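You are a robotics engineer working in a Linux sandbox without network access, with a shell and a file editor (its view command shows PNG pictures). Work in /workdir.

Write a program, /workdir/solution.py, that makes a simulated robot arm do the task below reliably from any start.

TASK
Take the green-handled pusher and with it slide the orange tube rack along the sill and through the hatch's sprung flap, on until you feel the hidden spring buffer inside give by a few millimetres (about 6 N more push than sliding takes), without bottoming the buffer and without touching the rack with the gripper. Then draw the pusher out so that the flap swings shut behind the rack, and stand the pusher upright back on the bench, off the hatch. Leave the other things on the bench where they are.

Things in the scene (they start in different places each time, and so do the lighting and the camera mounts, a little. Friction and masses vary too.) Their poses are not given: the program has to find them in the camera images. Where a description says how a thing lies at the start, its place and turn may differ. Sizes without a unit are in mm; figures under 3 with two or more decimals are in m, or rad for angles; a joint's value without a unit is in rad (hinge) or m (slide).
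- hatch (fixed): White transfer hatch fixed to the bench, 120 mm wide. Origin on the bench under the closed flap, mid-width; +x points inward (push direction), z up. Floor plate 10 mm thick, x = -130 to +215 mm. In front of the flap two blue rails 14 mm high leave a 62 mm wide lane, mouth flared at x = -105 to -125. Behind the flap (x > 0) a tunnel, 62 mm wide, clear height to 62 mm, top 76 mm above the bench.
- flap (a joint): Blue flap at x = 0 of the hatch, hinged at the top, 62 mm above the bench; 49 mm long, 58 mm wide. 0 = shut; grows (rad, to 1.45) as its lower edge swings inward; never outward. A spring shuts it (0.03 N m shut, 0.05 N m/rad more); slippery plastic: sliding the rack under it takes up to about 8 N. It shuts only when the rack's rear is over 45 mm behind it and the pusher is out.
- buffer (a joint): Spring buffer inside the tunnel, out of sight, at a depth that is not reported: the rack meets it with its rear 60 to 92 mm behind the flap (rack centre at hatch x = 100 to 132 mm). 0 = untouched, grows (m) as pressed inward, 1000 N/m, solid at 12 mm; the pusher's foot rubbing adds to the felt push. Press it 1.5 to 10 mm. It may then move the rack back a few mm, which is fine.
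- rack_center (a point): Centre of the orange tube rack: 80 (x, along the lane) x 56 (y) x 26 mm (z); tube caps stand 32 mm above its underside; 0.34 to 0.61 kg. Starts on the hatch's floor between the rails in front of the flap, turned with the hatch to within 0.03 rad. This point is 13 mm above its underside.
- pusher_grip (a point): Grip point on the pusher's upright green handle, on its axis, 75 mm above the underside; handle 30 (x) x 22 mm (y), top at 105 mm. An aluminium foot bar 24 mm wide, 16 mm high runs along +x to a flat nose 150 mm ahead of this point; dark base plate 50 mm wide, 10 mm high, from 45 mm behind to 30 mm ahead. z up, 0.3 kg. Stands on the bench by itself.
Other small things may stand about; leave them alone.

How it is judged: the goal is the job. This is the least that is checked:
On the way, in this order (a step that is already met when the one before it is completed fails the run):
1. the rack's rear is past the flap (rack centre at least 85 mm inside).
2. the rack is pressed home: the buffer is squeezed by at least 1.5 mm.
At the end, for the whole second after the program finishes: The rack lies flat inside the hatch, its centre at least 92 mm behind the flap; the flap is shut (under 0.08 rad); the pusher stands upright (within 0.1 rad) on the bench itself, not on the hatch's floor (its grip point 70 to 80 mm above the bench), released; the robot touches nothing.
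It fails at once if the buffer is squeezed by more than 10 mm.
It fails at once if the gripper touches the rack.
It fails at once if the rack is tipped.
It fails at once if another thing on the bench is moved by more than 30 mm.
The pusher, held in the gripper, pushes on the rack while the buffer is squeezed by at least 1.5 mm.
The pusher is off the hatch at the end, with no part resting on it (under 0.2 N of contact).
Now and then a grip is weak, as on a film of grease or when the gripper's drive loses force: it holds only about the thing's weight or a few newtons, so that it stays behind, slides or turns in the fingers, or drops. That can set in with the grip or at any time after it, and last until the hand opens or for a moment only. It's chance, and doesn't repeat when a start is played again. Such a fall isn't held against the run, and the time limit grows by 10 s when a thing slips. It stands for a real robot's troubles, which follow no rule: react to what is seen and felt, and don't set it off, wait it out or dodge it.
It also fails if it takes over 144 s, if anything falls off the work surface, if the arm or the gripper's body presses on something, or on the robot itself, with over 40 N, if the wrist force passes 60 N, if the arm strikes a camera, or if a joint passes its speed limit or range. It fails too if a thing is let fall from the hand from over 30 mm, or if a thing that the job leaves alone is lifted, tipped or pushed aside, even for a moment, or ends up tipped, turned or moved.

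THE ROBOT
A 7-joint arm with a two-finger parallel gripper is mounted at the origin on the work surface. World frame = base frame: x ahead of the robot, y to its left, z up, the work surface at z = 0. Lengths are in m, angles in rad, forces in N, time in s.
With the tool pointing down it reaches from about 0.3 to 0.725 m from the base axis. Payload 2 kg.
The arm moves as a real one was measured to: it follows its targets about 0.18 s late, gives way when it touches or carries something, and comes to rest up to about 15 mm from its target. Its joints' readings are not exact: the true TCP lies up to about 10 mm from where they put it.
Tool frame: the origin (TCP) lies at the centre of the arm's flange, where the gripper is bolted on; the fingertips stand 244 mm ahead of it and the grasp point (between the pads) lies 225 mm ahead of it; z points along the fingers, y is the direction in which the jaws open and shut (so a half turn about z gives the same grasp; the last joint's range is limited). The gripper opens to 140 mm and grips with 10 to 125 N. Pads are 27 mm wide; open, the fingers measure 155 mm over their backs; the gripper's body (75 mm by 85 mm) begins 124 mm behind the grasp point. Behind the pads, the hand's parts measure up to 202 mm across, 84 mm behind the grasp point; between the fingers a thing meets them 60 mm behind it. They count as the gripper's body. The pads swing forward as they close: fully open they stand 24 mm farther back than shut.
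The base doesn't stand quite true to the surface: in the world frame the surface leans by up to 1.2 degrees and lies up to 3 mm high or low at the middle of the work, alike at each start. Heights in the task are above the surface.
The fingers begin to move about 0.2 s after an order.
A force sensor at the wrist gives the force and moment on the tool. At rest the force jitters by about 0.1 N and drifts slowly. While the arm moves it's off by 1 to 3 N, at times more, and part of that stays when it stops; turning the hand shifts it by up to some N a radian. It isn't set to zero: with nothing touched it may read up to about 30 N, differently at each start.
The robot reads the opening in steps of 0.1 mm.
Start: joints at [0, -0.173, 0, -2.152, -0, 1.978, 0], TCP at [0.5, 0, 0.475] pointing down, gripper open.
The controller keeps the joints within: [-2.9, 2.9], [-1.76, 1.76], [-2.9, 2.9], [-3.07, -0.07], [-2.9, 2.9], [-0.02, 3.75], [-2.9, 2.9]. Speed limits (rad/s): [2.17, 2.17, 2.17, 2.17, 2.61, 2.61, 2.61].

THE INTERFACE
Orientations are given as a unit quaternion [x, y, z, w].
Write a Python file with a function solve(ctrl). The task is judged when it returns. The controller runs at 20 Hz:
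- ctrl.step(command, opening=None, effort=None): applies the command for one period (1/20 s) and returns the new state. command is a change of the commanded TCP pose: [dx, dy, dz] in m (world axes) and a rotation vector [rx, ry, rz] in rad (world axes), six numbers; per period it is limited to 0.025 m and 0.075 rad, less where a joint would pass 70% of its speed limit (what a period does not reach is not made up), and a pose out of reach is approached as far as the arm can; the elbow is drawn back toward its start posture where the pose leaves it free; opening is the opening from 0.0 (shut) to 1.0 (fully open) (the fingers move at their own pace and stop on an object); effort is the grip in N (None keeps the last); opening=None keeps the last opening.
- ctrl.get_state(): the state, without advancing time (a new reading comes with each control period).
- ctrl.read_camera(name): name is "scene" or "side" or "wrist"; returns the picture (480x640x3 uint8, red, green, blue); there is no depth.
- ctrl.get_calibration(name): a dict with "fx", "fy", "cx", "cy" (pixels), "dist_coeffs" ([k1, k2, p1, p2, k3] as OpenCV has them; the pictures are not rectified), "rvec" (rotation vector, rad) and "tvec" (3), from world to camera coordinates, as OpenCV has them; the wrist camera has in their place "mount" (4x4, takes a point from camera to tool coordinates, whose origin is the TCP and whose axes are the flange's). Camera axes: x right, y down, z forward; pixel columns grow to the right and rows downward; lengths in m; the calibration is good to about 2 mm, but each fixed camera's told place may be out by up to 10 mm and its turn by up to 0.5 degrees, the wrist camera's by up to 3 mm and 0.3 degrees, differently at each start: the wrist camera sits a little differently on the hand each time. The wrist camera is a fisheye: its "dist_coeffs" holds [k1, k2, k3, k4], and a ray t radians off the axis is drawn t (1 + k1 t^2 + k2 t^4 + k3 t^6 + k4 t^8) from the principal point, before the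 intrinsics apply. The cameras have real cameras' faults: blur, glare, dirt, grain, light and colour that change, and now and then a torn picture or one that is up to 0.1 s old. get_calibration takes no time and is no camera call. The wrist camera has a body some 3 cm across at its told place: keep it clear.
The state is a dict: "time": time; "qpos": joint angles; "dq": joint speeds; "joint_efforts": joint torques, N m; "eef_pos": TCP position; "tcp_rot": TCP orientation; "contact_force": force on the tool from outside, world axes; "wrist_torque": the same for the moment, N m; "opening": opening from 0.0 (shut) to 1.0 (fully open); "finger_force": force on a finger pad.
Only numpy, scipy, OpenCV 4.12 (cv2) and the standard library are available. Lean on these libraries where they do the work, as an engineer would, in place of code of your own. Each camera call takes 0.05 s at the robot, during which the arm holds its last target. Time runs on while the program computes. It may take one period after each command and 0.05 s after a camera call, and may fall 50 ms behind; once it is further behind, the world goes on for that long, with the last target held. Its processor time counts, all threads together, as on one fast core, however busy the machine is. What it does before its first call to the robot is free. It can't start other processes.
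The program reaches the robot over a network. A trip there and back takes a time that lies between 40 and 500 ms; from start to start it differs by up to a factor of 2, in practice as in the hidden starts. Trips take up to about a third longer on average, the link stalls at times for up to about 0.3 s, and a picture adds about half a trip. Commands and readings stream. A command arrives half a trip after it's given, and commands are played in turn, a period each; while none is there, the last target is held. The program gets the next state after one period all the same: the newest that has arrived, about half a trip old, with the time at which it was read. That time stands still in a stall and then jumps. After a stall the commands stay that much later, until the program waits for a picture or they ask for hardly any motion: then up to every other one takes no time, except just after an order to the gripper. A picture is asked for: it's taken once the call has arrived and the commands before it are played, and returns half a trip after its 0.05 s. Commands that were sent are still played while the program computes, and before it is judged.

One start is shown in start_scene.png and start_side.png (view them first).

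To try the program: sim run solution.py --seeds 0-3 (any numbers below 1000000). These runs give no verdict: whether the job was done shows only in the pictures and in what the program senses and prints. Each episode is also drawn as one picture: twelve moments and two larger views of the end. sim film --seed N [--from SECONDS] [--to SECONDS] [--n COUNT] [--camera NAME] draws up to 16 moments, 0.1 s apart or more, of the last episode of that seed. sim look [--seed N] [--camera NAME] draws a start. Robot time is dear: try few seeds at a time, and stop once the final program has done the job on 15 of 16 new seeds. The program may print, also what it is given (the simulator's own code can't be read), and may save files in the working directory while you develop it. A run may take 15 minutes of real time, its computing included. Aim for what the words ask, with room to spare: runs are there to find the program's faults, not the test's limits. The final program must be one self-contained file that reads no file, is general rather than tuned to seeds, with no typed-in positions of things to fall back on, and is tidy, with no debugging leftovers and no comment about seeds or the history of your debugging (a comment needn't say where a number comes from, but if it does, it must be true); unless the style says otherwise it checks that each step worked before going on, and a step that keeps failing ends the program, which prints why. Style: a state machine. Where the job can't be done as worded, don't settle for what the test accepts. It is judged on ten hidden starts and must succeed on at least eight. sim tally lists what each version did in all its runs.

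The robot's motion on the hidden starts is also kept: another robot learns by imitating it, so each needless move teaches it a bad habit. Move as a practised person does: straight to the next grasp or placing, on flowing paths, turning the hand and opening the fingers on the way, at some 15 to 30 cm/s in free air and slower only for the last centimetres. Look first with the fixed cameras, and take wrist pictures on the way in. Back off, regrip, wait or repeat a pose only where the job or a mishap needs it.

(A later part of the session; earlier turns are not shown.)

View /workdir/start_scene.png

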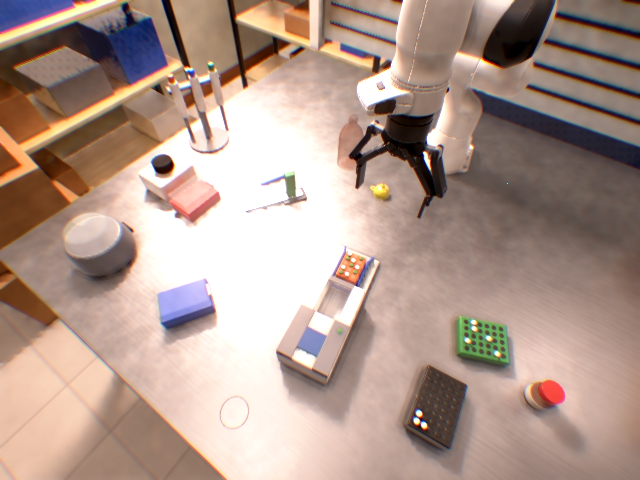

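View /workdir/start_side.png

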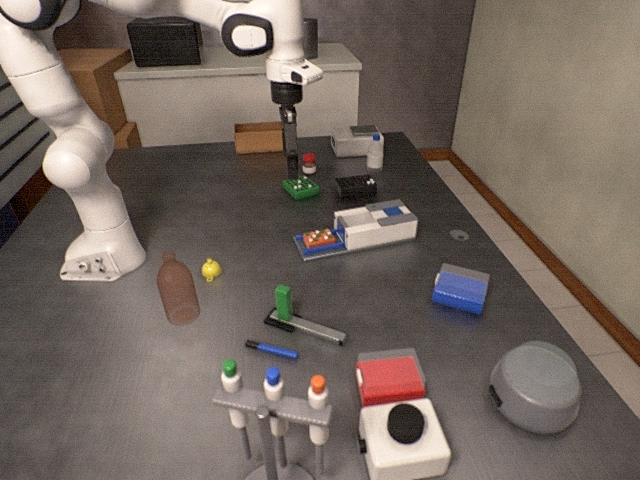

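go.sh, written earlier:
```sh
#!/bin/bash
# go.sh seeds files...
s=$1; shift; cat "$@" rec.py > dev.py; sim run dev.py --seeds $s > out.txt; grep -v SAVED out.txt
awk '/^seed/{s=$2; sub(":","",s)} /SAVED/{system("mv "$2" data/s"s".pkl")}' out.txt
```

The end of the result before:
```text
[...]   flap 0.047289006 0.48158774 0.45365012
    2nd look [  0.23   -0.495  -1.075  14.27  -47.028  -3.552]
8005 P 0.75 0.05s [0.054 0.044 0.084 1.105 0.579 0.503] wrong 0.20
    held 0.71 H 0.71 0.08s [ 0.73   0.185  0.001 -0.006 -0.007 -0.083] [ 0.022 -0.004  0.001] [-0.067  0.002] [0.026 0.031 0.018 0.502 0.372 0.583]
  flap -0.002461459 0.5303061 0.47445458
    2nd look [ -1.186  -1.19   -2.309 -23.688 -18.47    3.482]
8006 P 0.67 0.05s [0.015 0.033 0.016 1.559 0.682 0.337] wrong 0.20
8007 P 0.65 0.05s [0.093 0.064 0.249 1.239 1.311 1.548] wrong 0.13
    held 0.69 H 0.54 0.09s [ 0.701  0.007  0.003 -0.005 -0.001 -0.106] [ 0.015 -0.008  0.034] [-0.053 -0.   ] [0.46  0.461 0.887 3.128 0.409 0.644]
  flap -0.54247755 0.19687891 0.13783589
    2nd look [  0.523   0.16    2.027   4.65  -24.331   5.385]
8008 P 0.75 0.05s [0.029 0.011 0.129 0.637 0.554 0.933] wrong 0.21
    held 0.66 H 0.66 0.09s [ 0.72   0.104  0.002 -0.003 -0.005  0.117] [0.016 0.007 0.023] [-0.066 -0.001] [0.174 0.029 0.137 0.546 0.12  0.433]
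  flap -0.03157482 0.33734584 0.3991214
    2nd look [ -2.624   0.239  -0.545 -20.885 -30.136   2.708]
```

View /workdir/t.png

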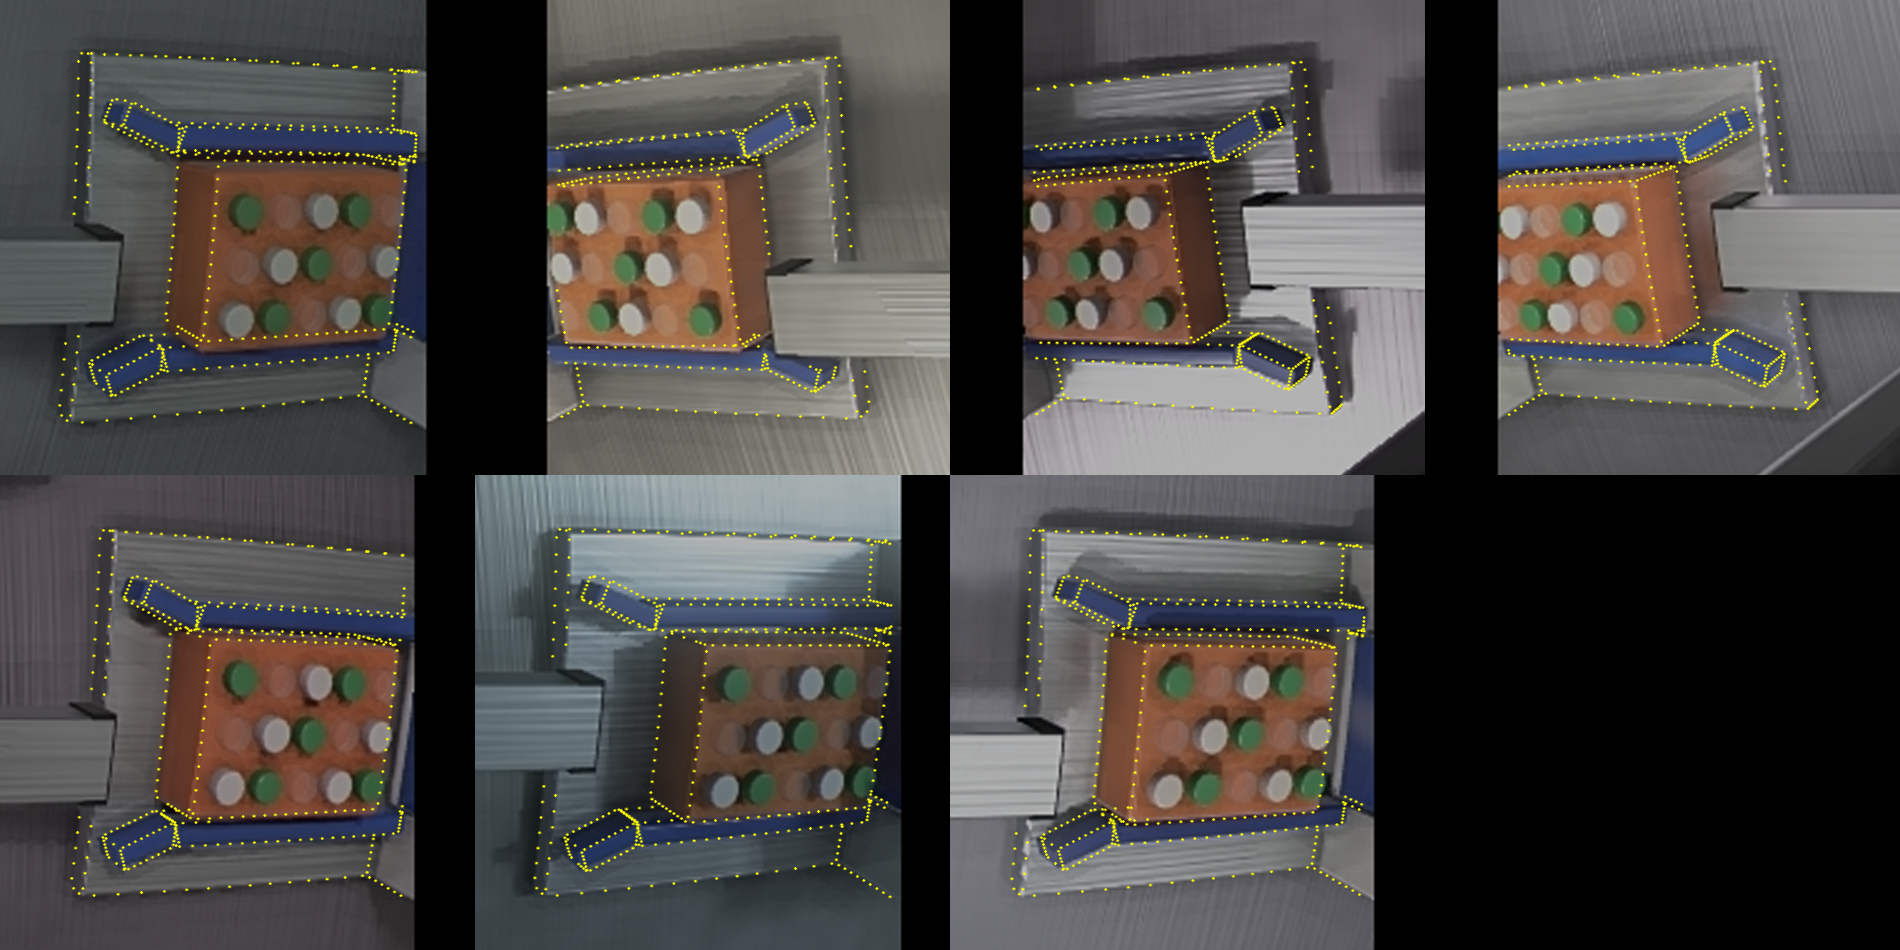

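```bash
cd /workdir; sed -i 's/shot(view, hatch_shape(rack), hatch)/shot(view, HATCH_ALONE, hatch)/; s/= -118 \* MM/= -112 * MM/' main.py; ./go.sh 6,7,9,10,11 main.py | grep -v -E '^    [0-9.]+ (approach|sight|grasp|align|bring)$|drawn'; python3 an.py 6 7 9 10 11
```

View /workdir/p.png

```text
seed 6: ran (28.7 s, 0.87 s of it while the program computed)
  peaks (forces smoothed over 0.04 s; joint_speed as a share of its limit): {'wrist_N': 9.28, 'joint_speed': 0.55}
  printed:
    0.0 survey
      sight [-0.0031 -0.0145 -0.0122] [ 0.3605 -0.2511  0.0046 -0.0089  0.0034 -0.3136] 0.67
      grasp [ 0.0001  0.0038  0.0019  0.0142 -0.0062 -0.0084] 0.0286 90
      hold [ 0.0001  0.0026  0.0011  0.0016  0.0021 -0.0117] 0.64 False
      hatch [ 0.0055 -0.0057  0.0417] [ 0.657  -0.0445  0.0031  0.0008 -0.0069 -0.0484] [-0.0545 -0.0026  0.0104] 0.64
    9.4 push
      press 0.0929 6.4 2.3
    17.8 withdraw
      hold [-0.     -0.0001  0.0003 -0.0015  0.0028  0.0009] 0.67 False
      flap 0.045144133 0.349137 0.27694616
    20.8 put_back
      placed [-0.0026 -0.0061  0.0022 -0.0095  0.0042  0.0081]
    24.2 release
      final [-0.0032 -0.008   0.      0.0027  0.0057 -0.0061] 0.67
    Done: the rack is pressed home, the flap is shut and the pusher stands on the bench.
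seed 7: ran (27.89 s, 0.84 s of it while the program computed)
  peaks (forces smoothed over 0.04 s; joint_speed as a share of its limit): {'wrist_N': 8.83, 'joint_speed': 0.53}
  printed:
    0.0 survey
      sight [ 0.0095 -0.0162 -0.0193] [ 0.4611 -0.1911  0.0026  0.0013  0.0193  0.7467] 0.65
      grasp [-0.0003  0.0023  0.0031 -0.0061  0.0058  0.0013] 0.0287 94
      hold [-0.0016  0.0014  0.0001 -0.0035  0.0001 -0.0005] 0.68 False
      hatch [ 0.0152 -0.0072  0.0376] [ 0.7007  0.007   0.0043  0.0104 -0.005  -0.1017] [-0.0535  0.0001 -0.0139] 0.55
    9.3 push
      press 0.0705 5.7 1.7
    16.6 withdraw
      hold [-0.      0.0001  0.0001 -0.0017  0.0011 -0.0012] 0.7 False
      flap 0.00065141544 0.2927916 0.317766
    19.5 put_back
      placed [ 0.0006 -0.0019  0.0018 -0.0145 -0.003  -0.002 ]
    23.4 release
      final [ 0.0019 -0.0053  0.0001 -0.0016  0.0034 -0.0028] 0.69
    Done: the rack is pressed home, the flap is shut and the pusher stands on the bench.
seed 9: ran (32.6 s, 0.85 s of it while the program computed)
  peaks (forces smoothed over 0.04 s; joint_speed as a share of its limit): {'wrist_N': 9.28, 'joint_speed': 0.5}
  printed:
    0.0 survey
      sight [ 0.0063 -0.0147 -0.0047] [ 0.5685 -0.349   0.0023  0.0111  0.0167  1.5114] 0.72
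      grasp [-0.0055  0.0026 -0.0005 -0.0021  0.0092 -0.0024] 0.0284 98
      hold [-0.0003  0.0021 -0.0021  0.0109  0.004   0.0025] 0.69 False
      hatch [ 0.0304 -0.004   0.0178] [ 0.6769  0.0697  0.0019 -0.011  -0.006   0.1123] [-0.0673 -0.     -0.0142] 0.65
    11.1 push
      press 0.0833 6.1 1.9
    19.7 withdraw
      hold [-0.0001 -0.0001 -0.0001  0.0005  0.0004 -0.0007] 0.69 False
      flap -0.02959007 0.45632768 0.37642103
    22.7 put_back
      placed [ 0.0018  0.0034 -0.002   0.004  -0.0057  0.0063]
    27.8 release
      final [ 0.0009  0.0012 -0.0021 -0.0038  0.0142  0.0011] 0.75
    Done: the rack is pressed home, the flap is shut and the pusher stands on the bench.
seed 10: ran (29.78 s, 0.86 s of it while the program computed)
  peaks (forces smoothed over 0.04 s; joint_speed as a share of its limit): {'wrist_N': 8.54, 'joint_speed': 0.49}
  printed:
    0.0 survey
      sight [ 0.0025 -0.0242 -0.    ] [ 0.5062 -0.2133  0.0001  0.0024  0.0192  0.8343] 0.76
      grasp [-0.004   0.0042 -0.0042  0.0015 -0.0015  0.0105] 0.0284 98
      hold [-0.003   0.0004 -0.0011  0.0046 -0.0085  0.0082] 0.71 False
      hatch [ 0.0115 -0.0173  0.0425] [ 0.6914  0.0573  0.0007 -0.016  -0.0067 -0.137 ] [-0.0598  0.0011 -0.003 ] 0.66
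    10.1 push
      press 0.0774 5.1 0.9
    17.8 withdraw
      hold [-0.      0.0001 -0.0001  0.0007 -0.0019  0.0013] 0.69 False
      flap 0.009679925 0.48888016 0.46158653
    20.5 put_back
      placed [ 0.0025 -0.0011  0.0004 -0.0091 -0.0054  0.0083]
    25.2 release
      final [ 0.0023 -0.0028 -0.0003 -0.0021  0.003   0.0062] 0.75
    Done: the rack is pressed home, the flap is shut and the pusher stands on the bench.
seed 11: ran (27.82 s, 0.79 s of it while the program computed)
  peaks (forces smoothed over 0.04 s; joint_speed as a share of its limit): {'wrist_N': 8.73, 'joint_speed': 0.31}
  printed:
    0.0 survey
      sight [ 0.0031 -0.0139 -0.0018] [ 0.3989 -0.1979  0.0011 -0.0021  0.0066 -0.0117] 0.72
      grasp [-0.0002  0.0013 -0.0008 -0.005   0.0055  0.0042] 0.0285 98
      hold [-0.0001  0.0023  0.0001 -0.0097 -0.0016  0.0007] 0.64 False
      hatch [ 0.0112 -0.0111  0.0077] [ 0.682  -0.0691 -0.0012  0.0003 -0.0046 -0.1839] [-0.0511  0.0001 -0.0033] 0.71
    9.8 push
      press 0.0636 6.0 1.9
    16.5 withdraw
      hold [-0.     -0.0001 -0.0002 -0.0007  0.0005  0.0058] 0.69 False
      flap 0.030365102 0.5578047 0.5576787
    19.3 put_back
      placed [-0.0008 -0.0023 -0.0003 -0.0129  0.0005  0.0093]
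    23.3 release
      final [-0.0014 -0.0052  0.0002 -0.0097  0.0037 -0.0012] 0.71
    Done: the rack is pressed home, the flap is shut and the pusher stands on the bench.
5 run
```

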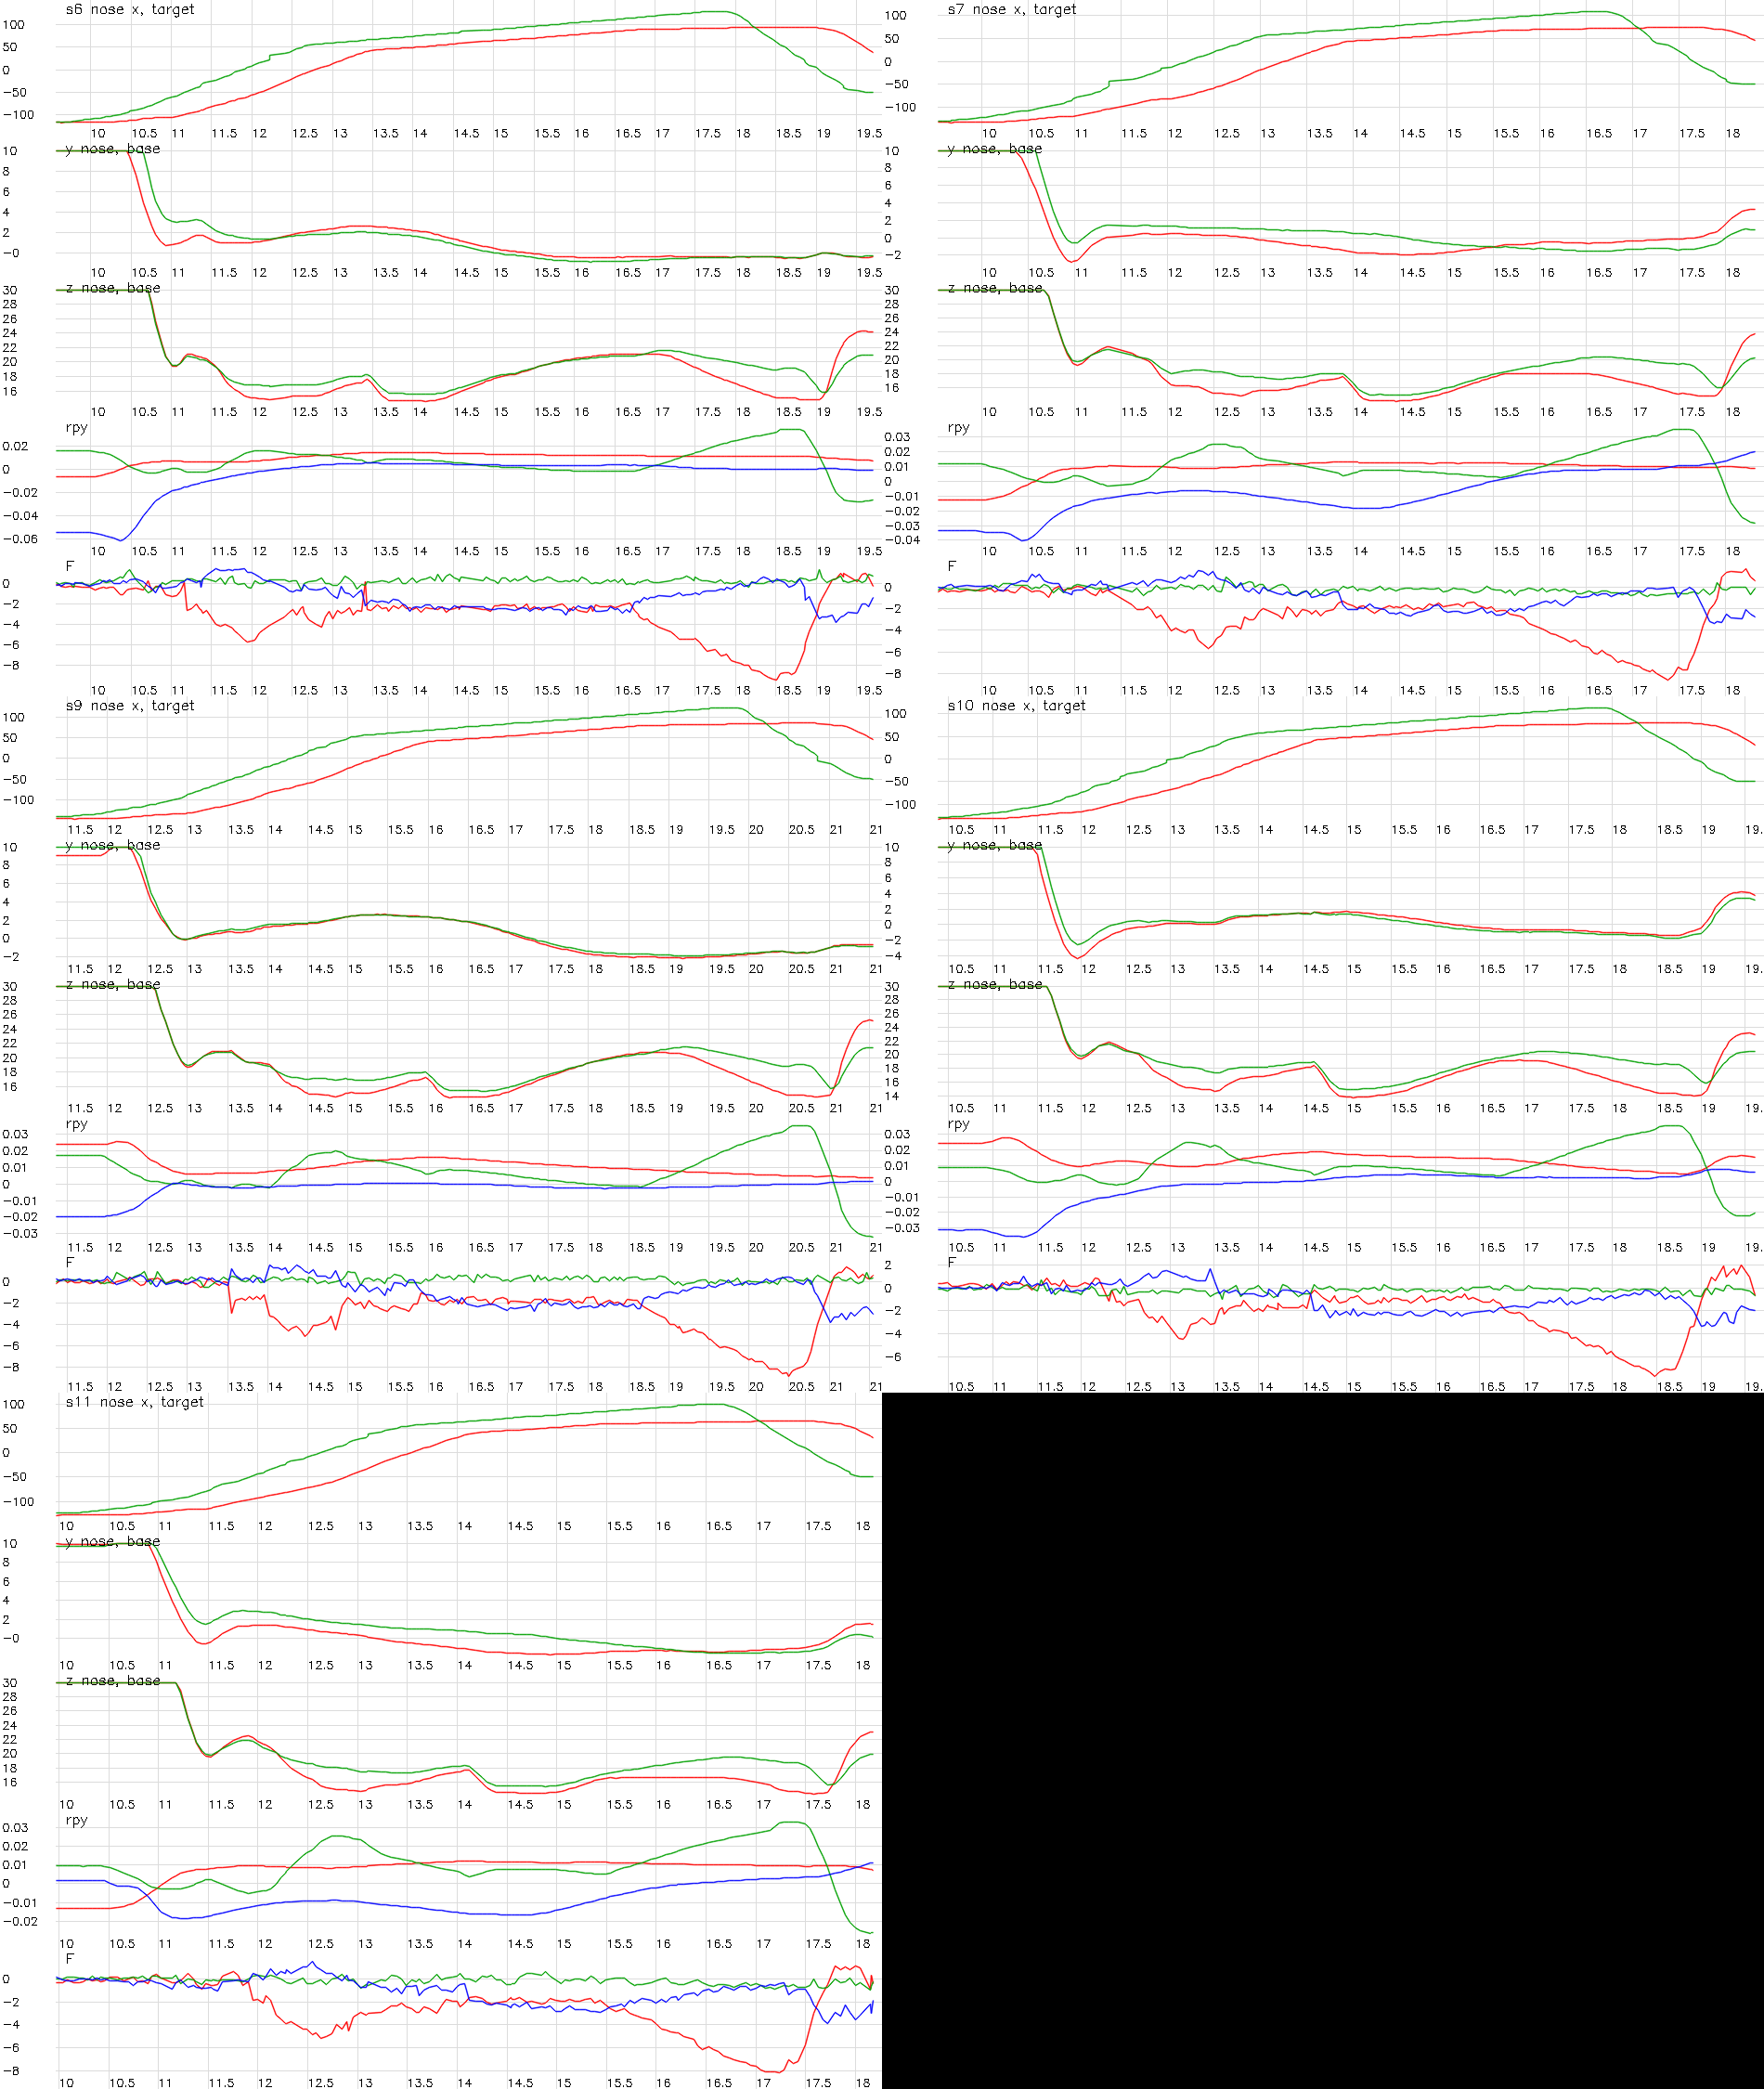

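```bash
cd /workdir; sed -i 's/(0.04, 0.035), 4)/(0.05, 0.04), 4)/; s/(0.04, 0.04), 2 + 2/(0.045, 0.045), 2 + 2/; s/headings(rough, 0.1)/headings(rough, 0.125)/' main.py
python3 - <<'E'
r=open('rec.py').read()
r=r.replace("        st=s.c.step(cmd,opening=opening,effort=effort);","""        inj=globals().get('INJ')
        if inj and not hasattr(s,'t0') and s.phase[0]==inj[0] and len(s.log)-s.phase[1]>=inj[1]: s.t0=len(s.log); opening=.235; print('INJECT')
        if hasattr(s,'t0') and len(s.log)==s.t0+inj[2] and s.phase[0]==inj[0]: opening=0
        st=dict(s.c.step(cmd,opening=opening,effort=effort))
        if hasattr(s,'t0') and len(s.log)<s.t0+inj[2]+18 and st['opening']>.15: st['finger_force']=98
       """)
open('rec.py','w').write(r)
E
cat > inj.sh <<'E'
echo "INJ=('$2',$3,$4)" > inj.py; echo "=== $*"; ./go.sh $1 main.py inj.py | grep -v -E '^    [0-9.]+ (approach|sight|grasp|align)$|printed|run$|flap [-0-9]'
E
bash inj.sh 12 bring 18 8; bash inj.sh 13 push 25 4; bash inj.sh 14 put_back 8 8;  bash inj.sh 15 push 85 4
```

```text
=== 12 bring 18 8
seed 12: ran (35.04 s, 3.69 s of it while the program computed)
  peaks (forces smoothed over 0.04 s; joint_speed as a share of its limit): {'wrist_N': 5.58, 'joint_speed': 0.69}
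    0.0 survey
      sight [ 0.0085 -0.0122  0.0105] [ 0.564  -0.2723  0.0038 -0.016   0.0045 -0.3026] 0.78
      grasp [-0.0033 -0.004  -0.0001  0.0018  0.0025  0.0027] 0.0284 98
    6.3 bring
    INJECT
    8.4 s: the pusher slipped in the fingers.
    8.4 let_go
    9.3 survey
      sight [0.0104 0.0418 0.3229] [ 0.5026  0.3111  0.0044  0.0079 -0.2244  2.1834] 0.31
    16.3 s: the wrist camera does not show the pusher where expected.
    16.3 survey
      sight [-0.0043  0.0311  0.3524] [ 0.489   0.3123  0.0059  0.0039 -0.2257  2.2404] 0.33
    19.8 s: the wrist camera does not show the pusher where expected.
    19.8 survey
      sight [-0.0223 -0.0323  0.3604] [ 0.5551 -0.1033 -0.012  -0.0237 -0.1227 -0.6936] 0.29
    26.3 s: the wrist camera does not show the pusher where expected.
    26.3 survey
      sight [-0.022  -0.035   0.3835] [ 0.5559 -0.1068 -0.0009  0.0448 -0.1036 -0.6771] 0.28
    29.7 s: the wrist camera does not show the pusher where expected.
    29.7 survey
      sight [-0.0208 -0.0346  0.3848] [ 0.5563 -0.1069  0.0022 -0.0179 -0.105  -0.6736] 0.29
    33.2 s: the wrist camera does not show the pusher where expected.
    Giving up after 6 tries at 'survey': the wrist camera does not show the pusher where expected.
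seed 12 drawn, picture: /workdir/pics/film_43_12.png
=== 13 push 25 4
seed 13: ran (38.61 s, 1.2 s of it while the program computed)
  peaks (forces smoothed over 0.04 s; joint_speed as a share of its limit): {'wrist_N': 14.31, 'joint_speed': 0.25}
    0.0 survey
      sight [ 0.0057 -0.0133  0.0029] [ 0.5011 -0.3658  0.0029 -0.0035  0.0129  0.1953] 0.79
      grasp [-0.0033 -0.0018 -0.0001  0.0002 -0.0062  0.0003] 0.0286 89
    6.5 bring
      hold [ 0.0009  0.0008 -0.0017  0.0027 -0.0023 -0.0064] 0.71 False
      hatch [ 0.0162 -0.0053  0.0292] [ 0.7249  0.029   0.0039 -0.0019 -0.0044 -0.0912] [-0.0513  0.0012  0.0144] 0.65
    10.6 push
    INJECT
    14.3 s: the grip gave way in the push.
    14.3 let_go
      sight [0.0148 0.     0.0121] [ 0.5097  0.0501  0.0073  0.0025 -0.0768 -0.0792] 0.76
      grasp [ 0.0013 -0.0021  0.0002 -0.0039 -0.0111 -0.0001] 0.0286 98
    19.0 bring
      hold [ 0.0016  0.0009  0.0012  0.0018 -0.0086 -0.0045] 0.72 False
    20.7 push
      press 0.0638 5.8 1.7
    26.5 withdraw
      hold [ 0.0001  0.0001  0.0003 -0.0001 -0.004   0.0018] 0.73 False
    29.3 put_back
      placed [-0.0005  0.0045 -0.0009 -0.0031 -0.0007 -0.0009]
    34.0 release
      final [-0.0026  0.0016 -0.0017 -0.0036  0.0068 -0.0066] 0.8
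    Done: the rack is pressed home, the flap is shut and the pusher stands on the bench.
seed 13 drawn, picture: /workdir/pics/film_44_13.png
=== 14 put_back 8 8
seed 14: ran (40.06 s, 1.38 s of it while the program computed)
  peaks (forces smoothed over 0.04 s; joint_speed as a share of its limit): {'wrist_N': 8.77, 'joint_speed': 0.36}
    0.0 survey
      sight [ 0.0041 -0.0122 -0.0128] [ 0.5337 -0.2795  0.0013  0.0005  0.0173  0.4168] 0.69
      grasp [-0.0029 -0.0011 -0.0004  0.     -0.0096 -0.0038] 0.0286 98
    6.8 bring
      hold [ 0.0003  0.0018  0.0007 -0.0093 -0.0033  0.0003] 0.68 False
      hatch [ 0.0248 -0.0013  0.0208] [ 0.6442 -0.0537 -0.0027 -0.0073 -0.0038  0.1502] [-0.0587 -0.0004 -0.0281] 0.58
    10.3 push
      press 0.0809 5.4 1.3
    18.2 withdraw
      hold [ 0.      0.      0.0003 -0.0009 -0.0016 -0.0003] 0.65 False
    21.2 put_back
    INJECT
    23.0 s: the pusher slipped in the fingers.
    23.0 let_go
    24.0 survey
      sight [ 0.0117 -0.0101  0.0241] [ 0.4565 -0.0899  0.0068 -0.0029 -0.0845  0.1917] 0.7
      grasp [0.0009 0.0003 0.0005 0.0137 0.0022 0.0111] 0.0286 98
    31.5 put_back
      placed [ 0.0016  0.0025 -0.0008 -0.0062 -0.0025  0.0032]
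    35.1 release
      final [-0.0021  0.0037 -0.001  -0.0014  0.0071  0.0067] 0.72
    Done: the rack is pressed home, the flap is shut and the pusher stands on the bench.
seed 14 drawn, picture: /workdir/pics/film_45_14.png
=== 15 push 85 4
seed 15: ran (30.5 s, 1.0 s of it while the program computed)
  peaks (forces smoothed over 0.04 s; joint_speed as a share of its limit): {'wrist_N': 8.36, 'joint_speed': 0.59}
    0.0 survey
      sight [ 0.0086 -0.0124  0.0228] [ 0.5513 -0.2083  0.0043  0.0032  0.0082  2.2681] 0.7
      grasp [ 0.0015  0.0022 -0.0011 -0.0156 -0.0039 -0.0027] 0.028300000000000002 98
    6.0 bring
      hold [-0.0039  0.0006 -0.0019  0.0088 -0.0003  0.0015] 0.64 False
      hatch [0.0152 0.0002 0.0573] [ 0.7246  0.1682  0.0031 -0.0055 -0.004  -0.1839] [-0.0587  0.001   0.0084] 0.57
    10.7 push
    INJECT
      press 0.0792 6.0 1.8
    18.1 withdraw
      hold [-0.0001 -0.001  -0.0041 -0.0176  0.0019 -0.002 ] 0.65 False
    20.8 put_back
      placed [-0.0012 -0.     -0.0008 -0.0032 -0.0013 -0.0001]
    25.9 release
      final [-0.0017 -0.001  -0.0017 -0.0009  0.0051  0.0009] 0.69
    Done: the rack is pressed home, the flap is shut and the pusher stands on the bench.
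seed 15 drawn, picture: /workdir/pics/film_46_15.png
```

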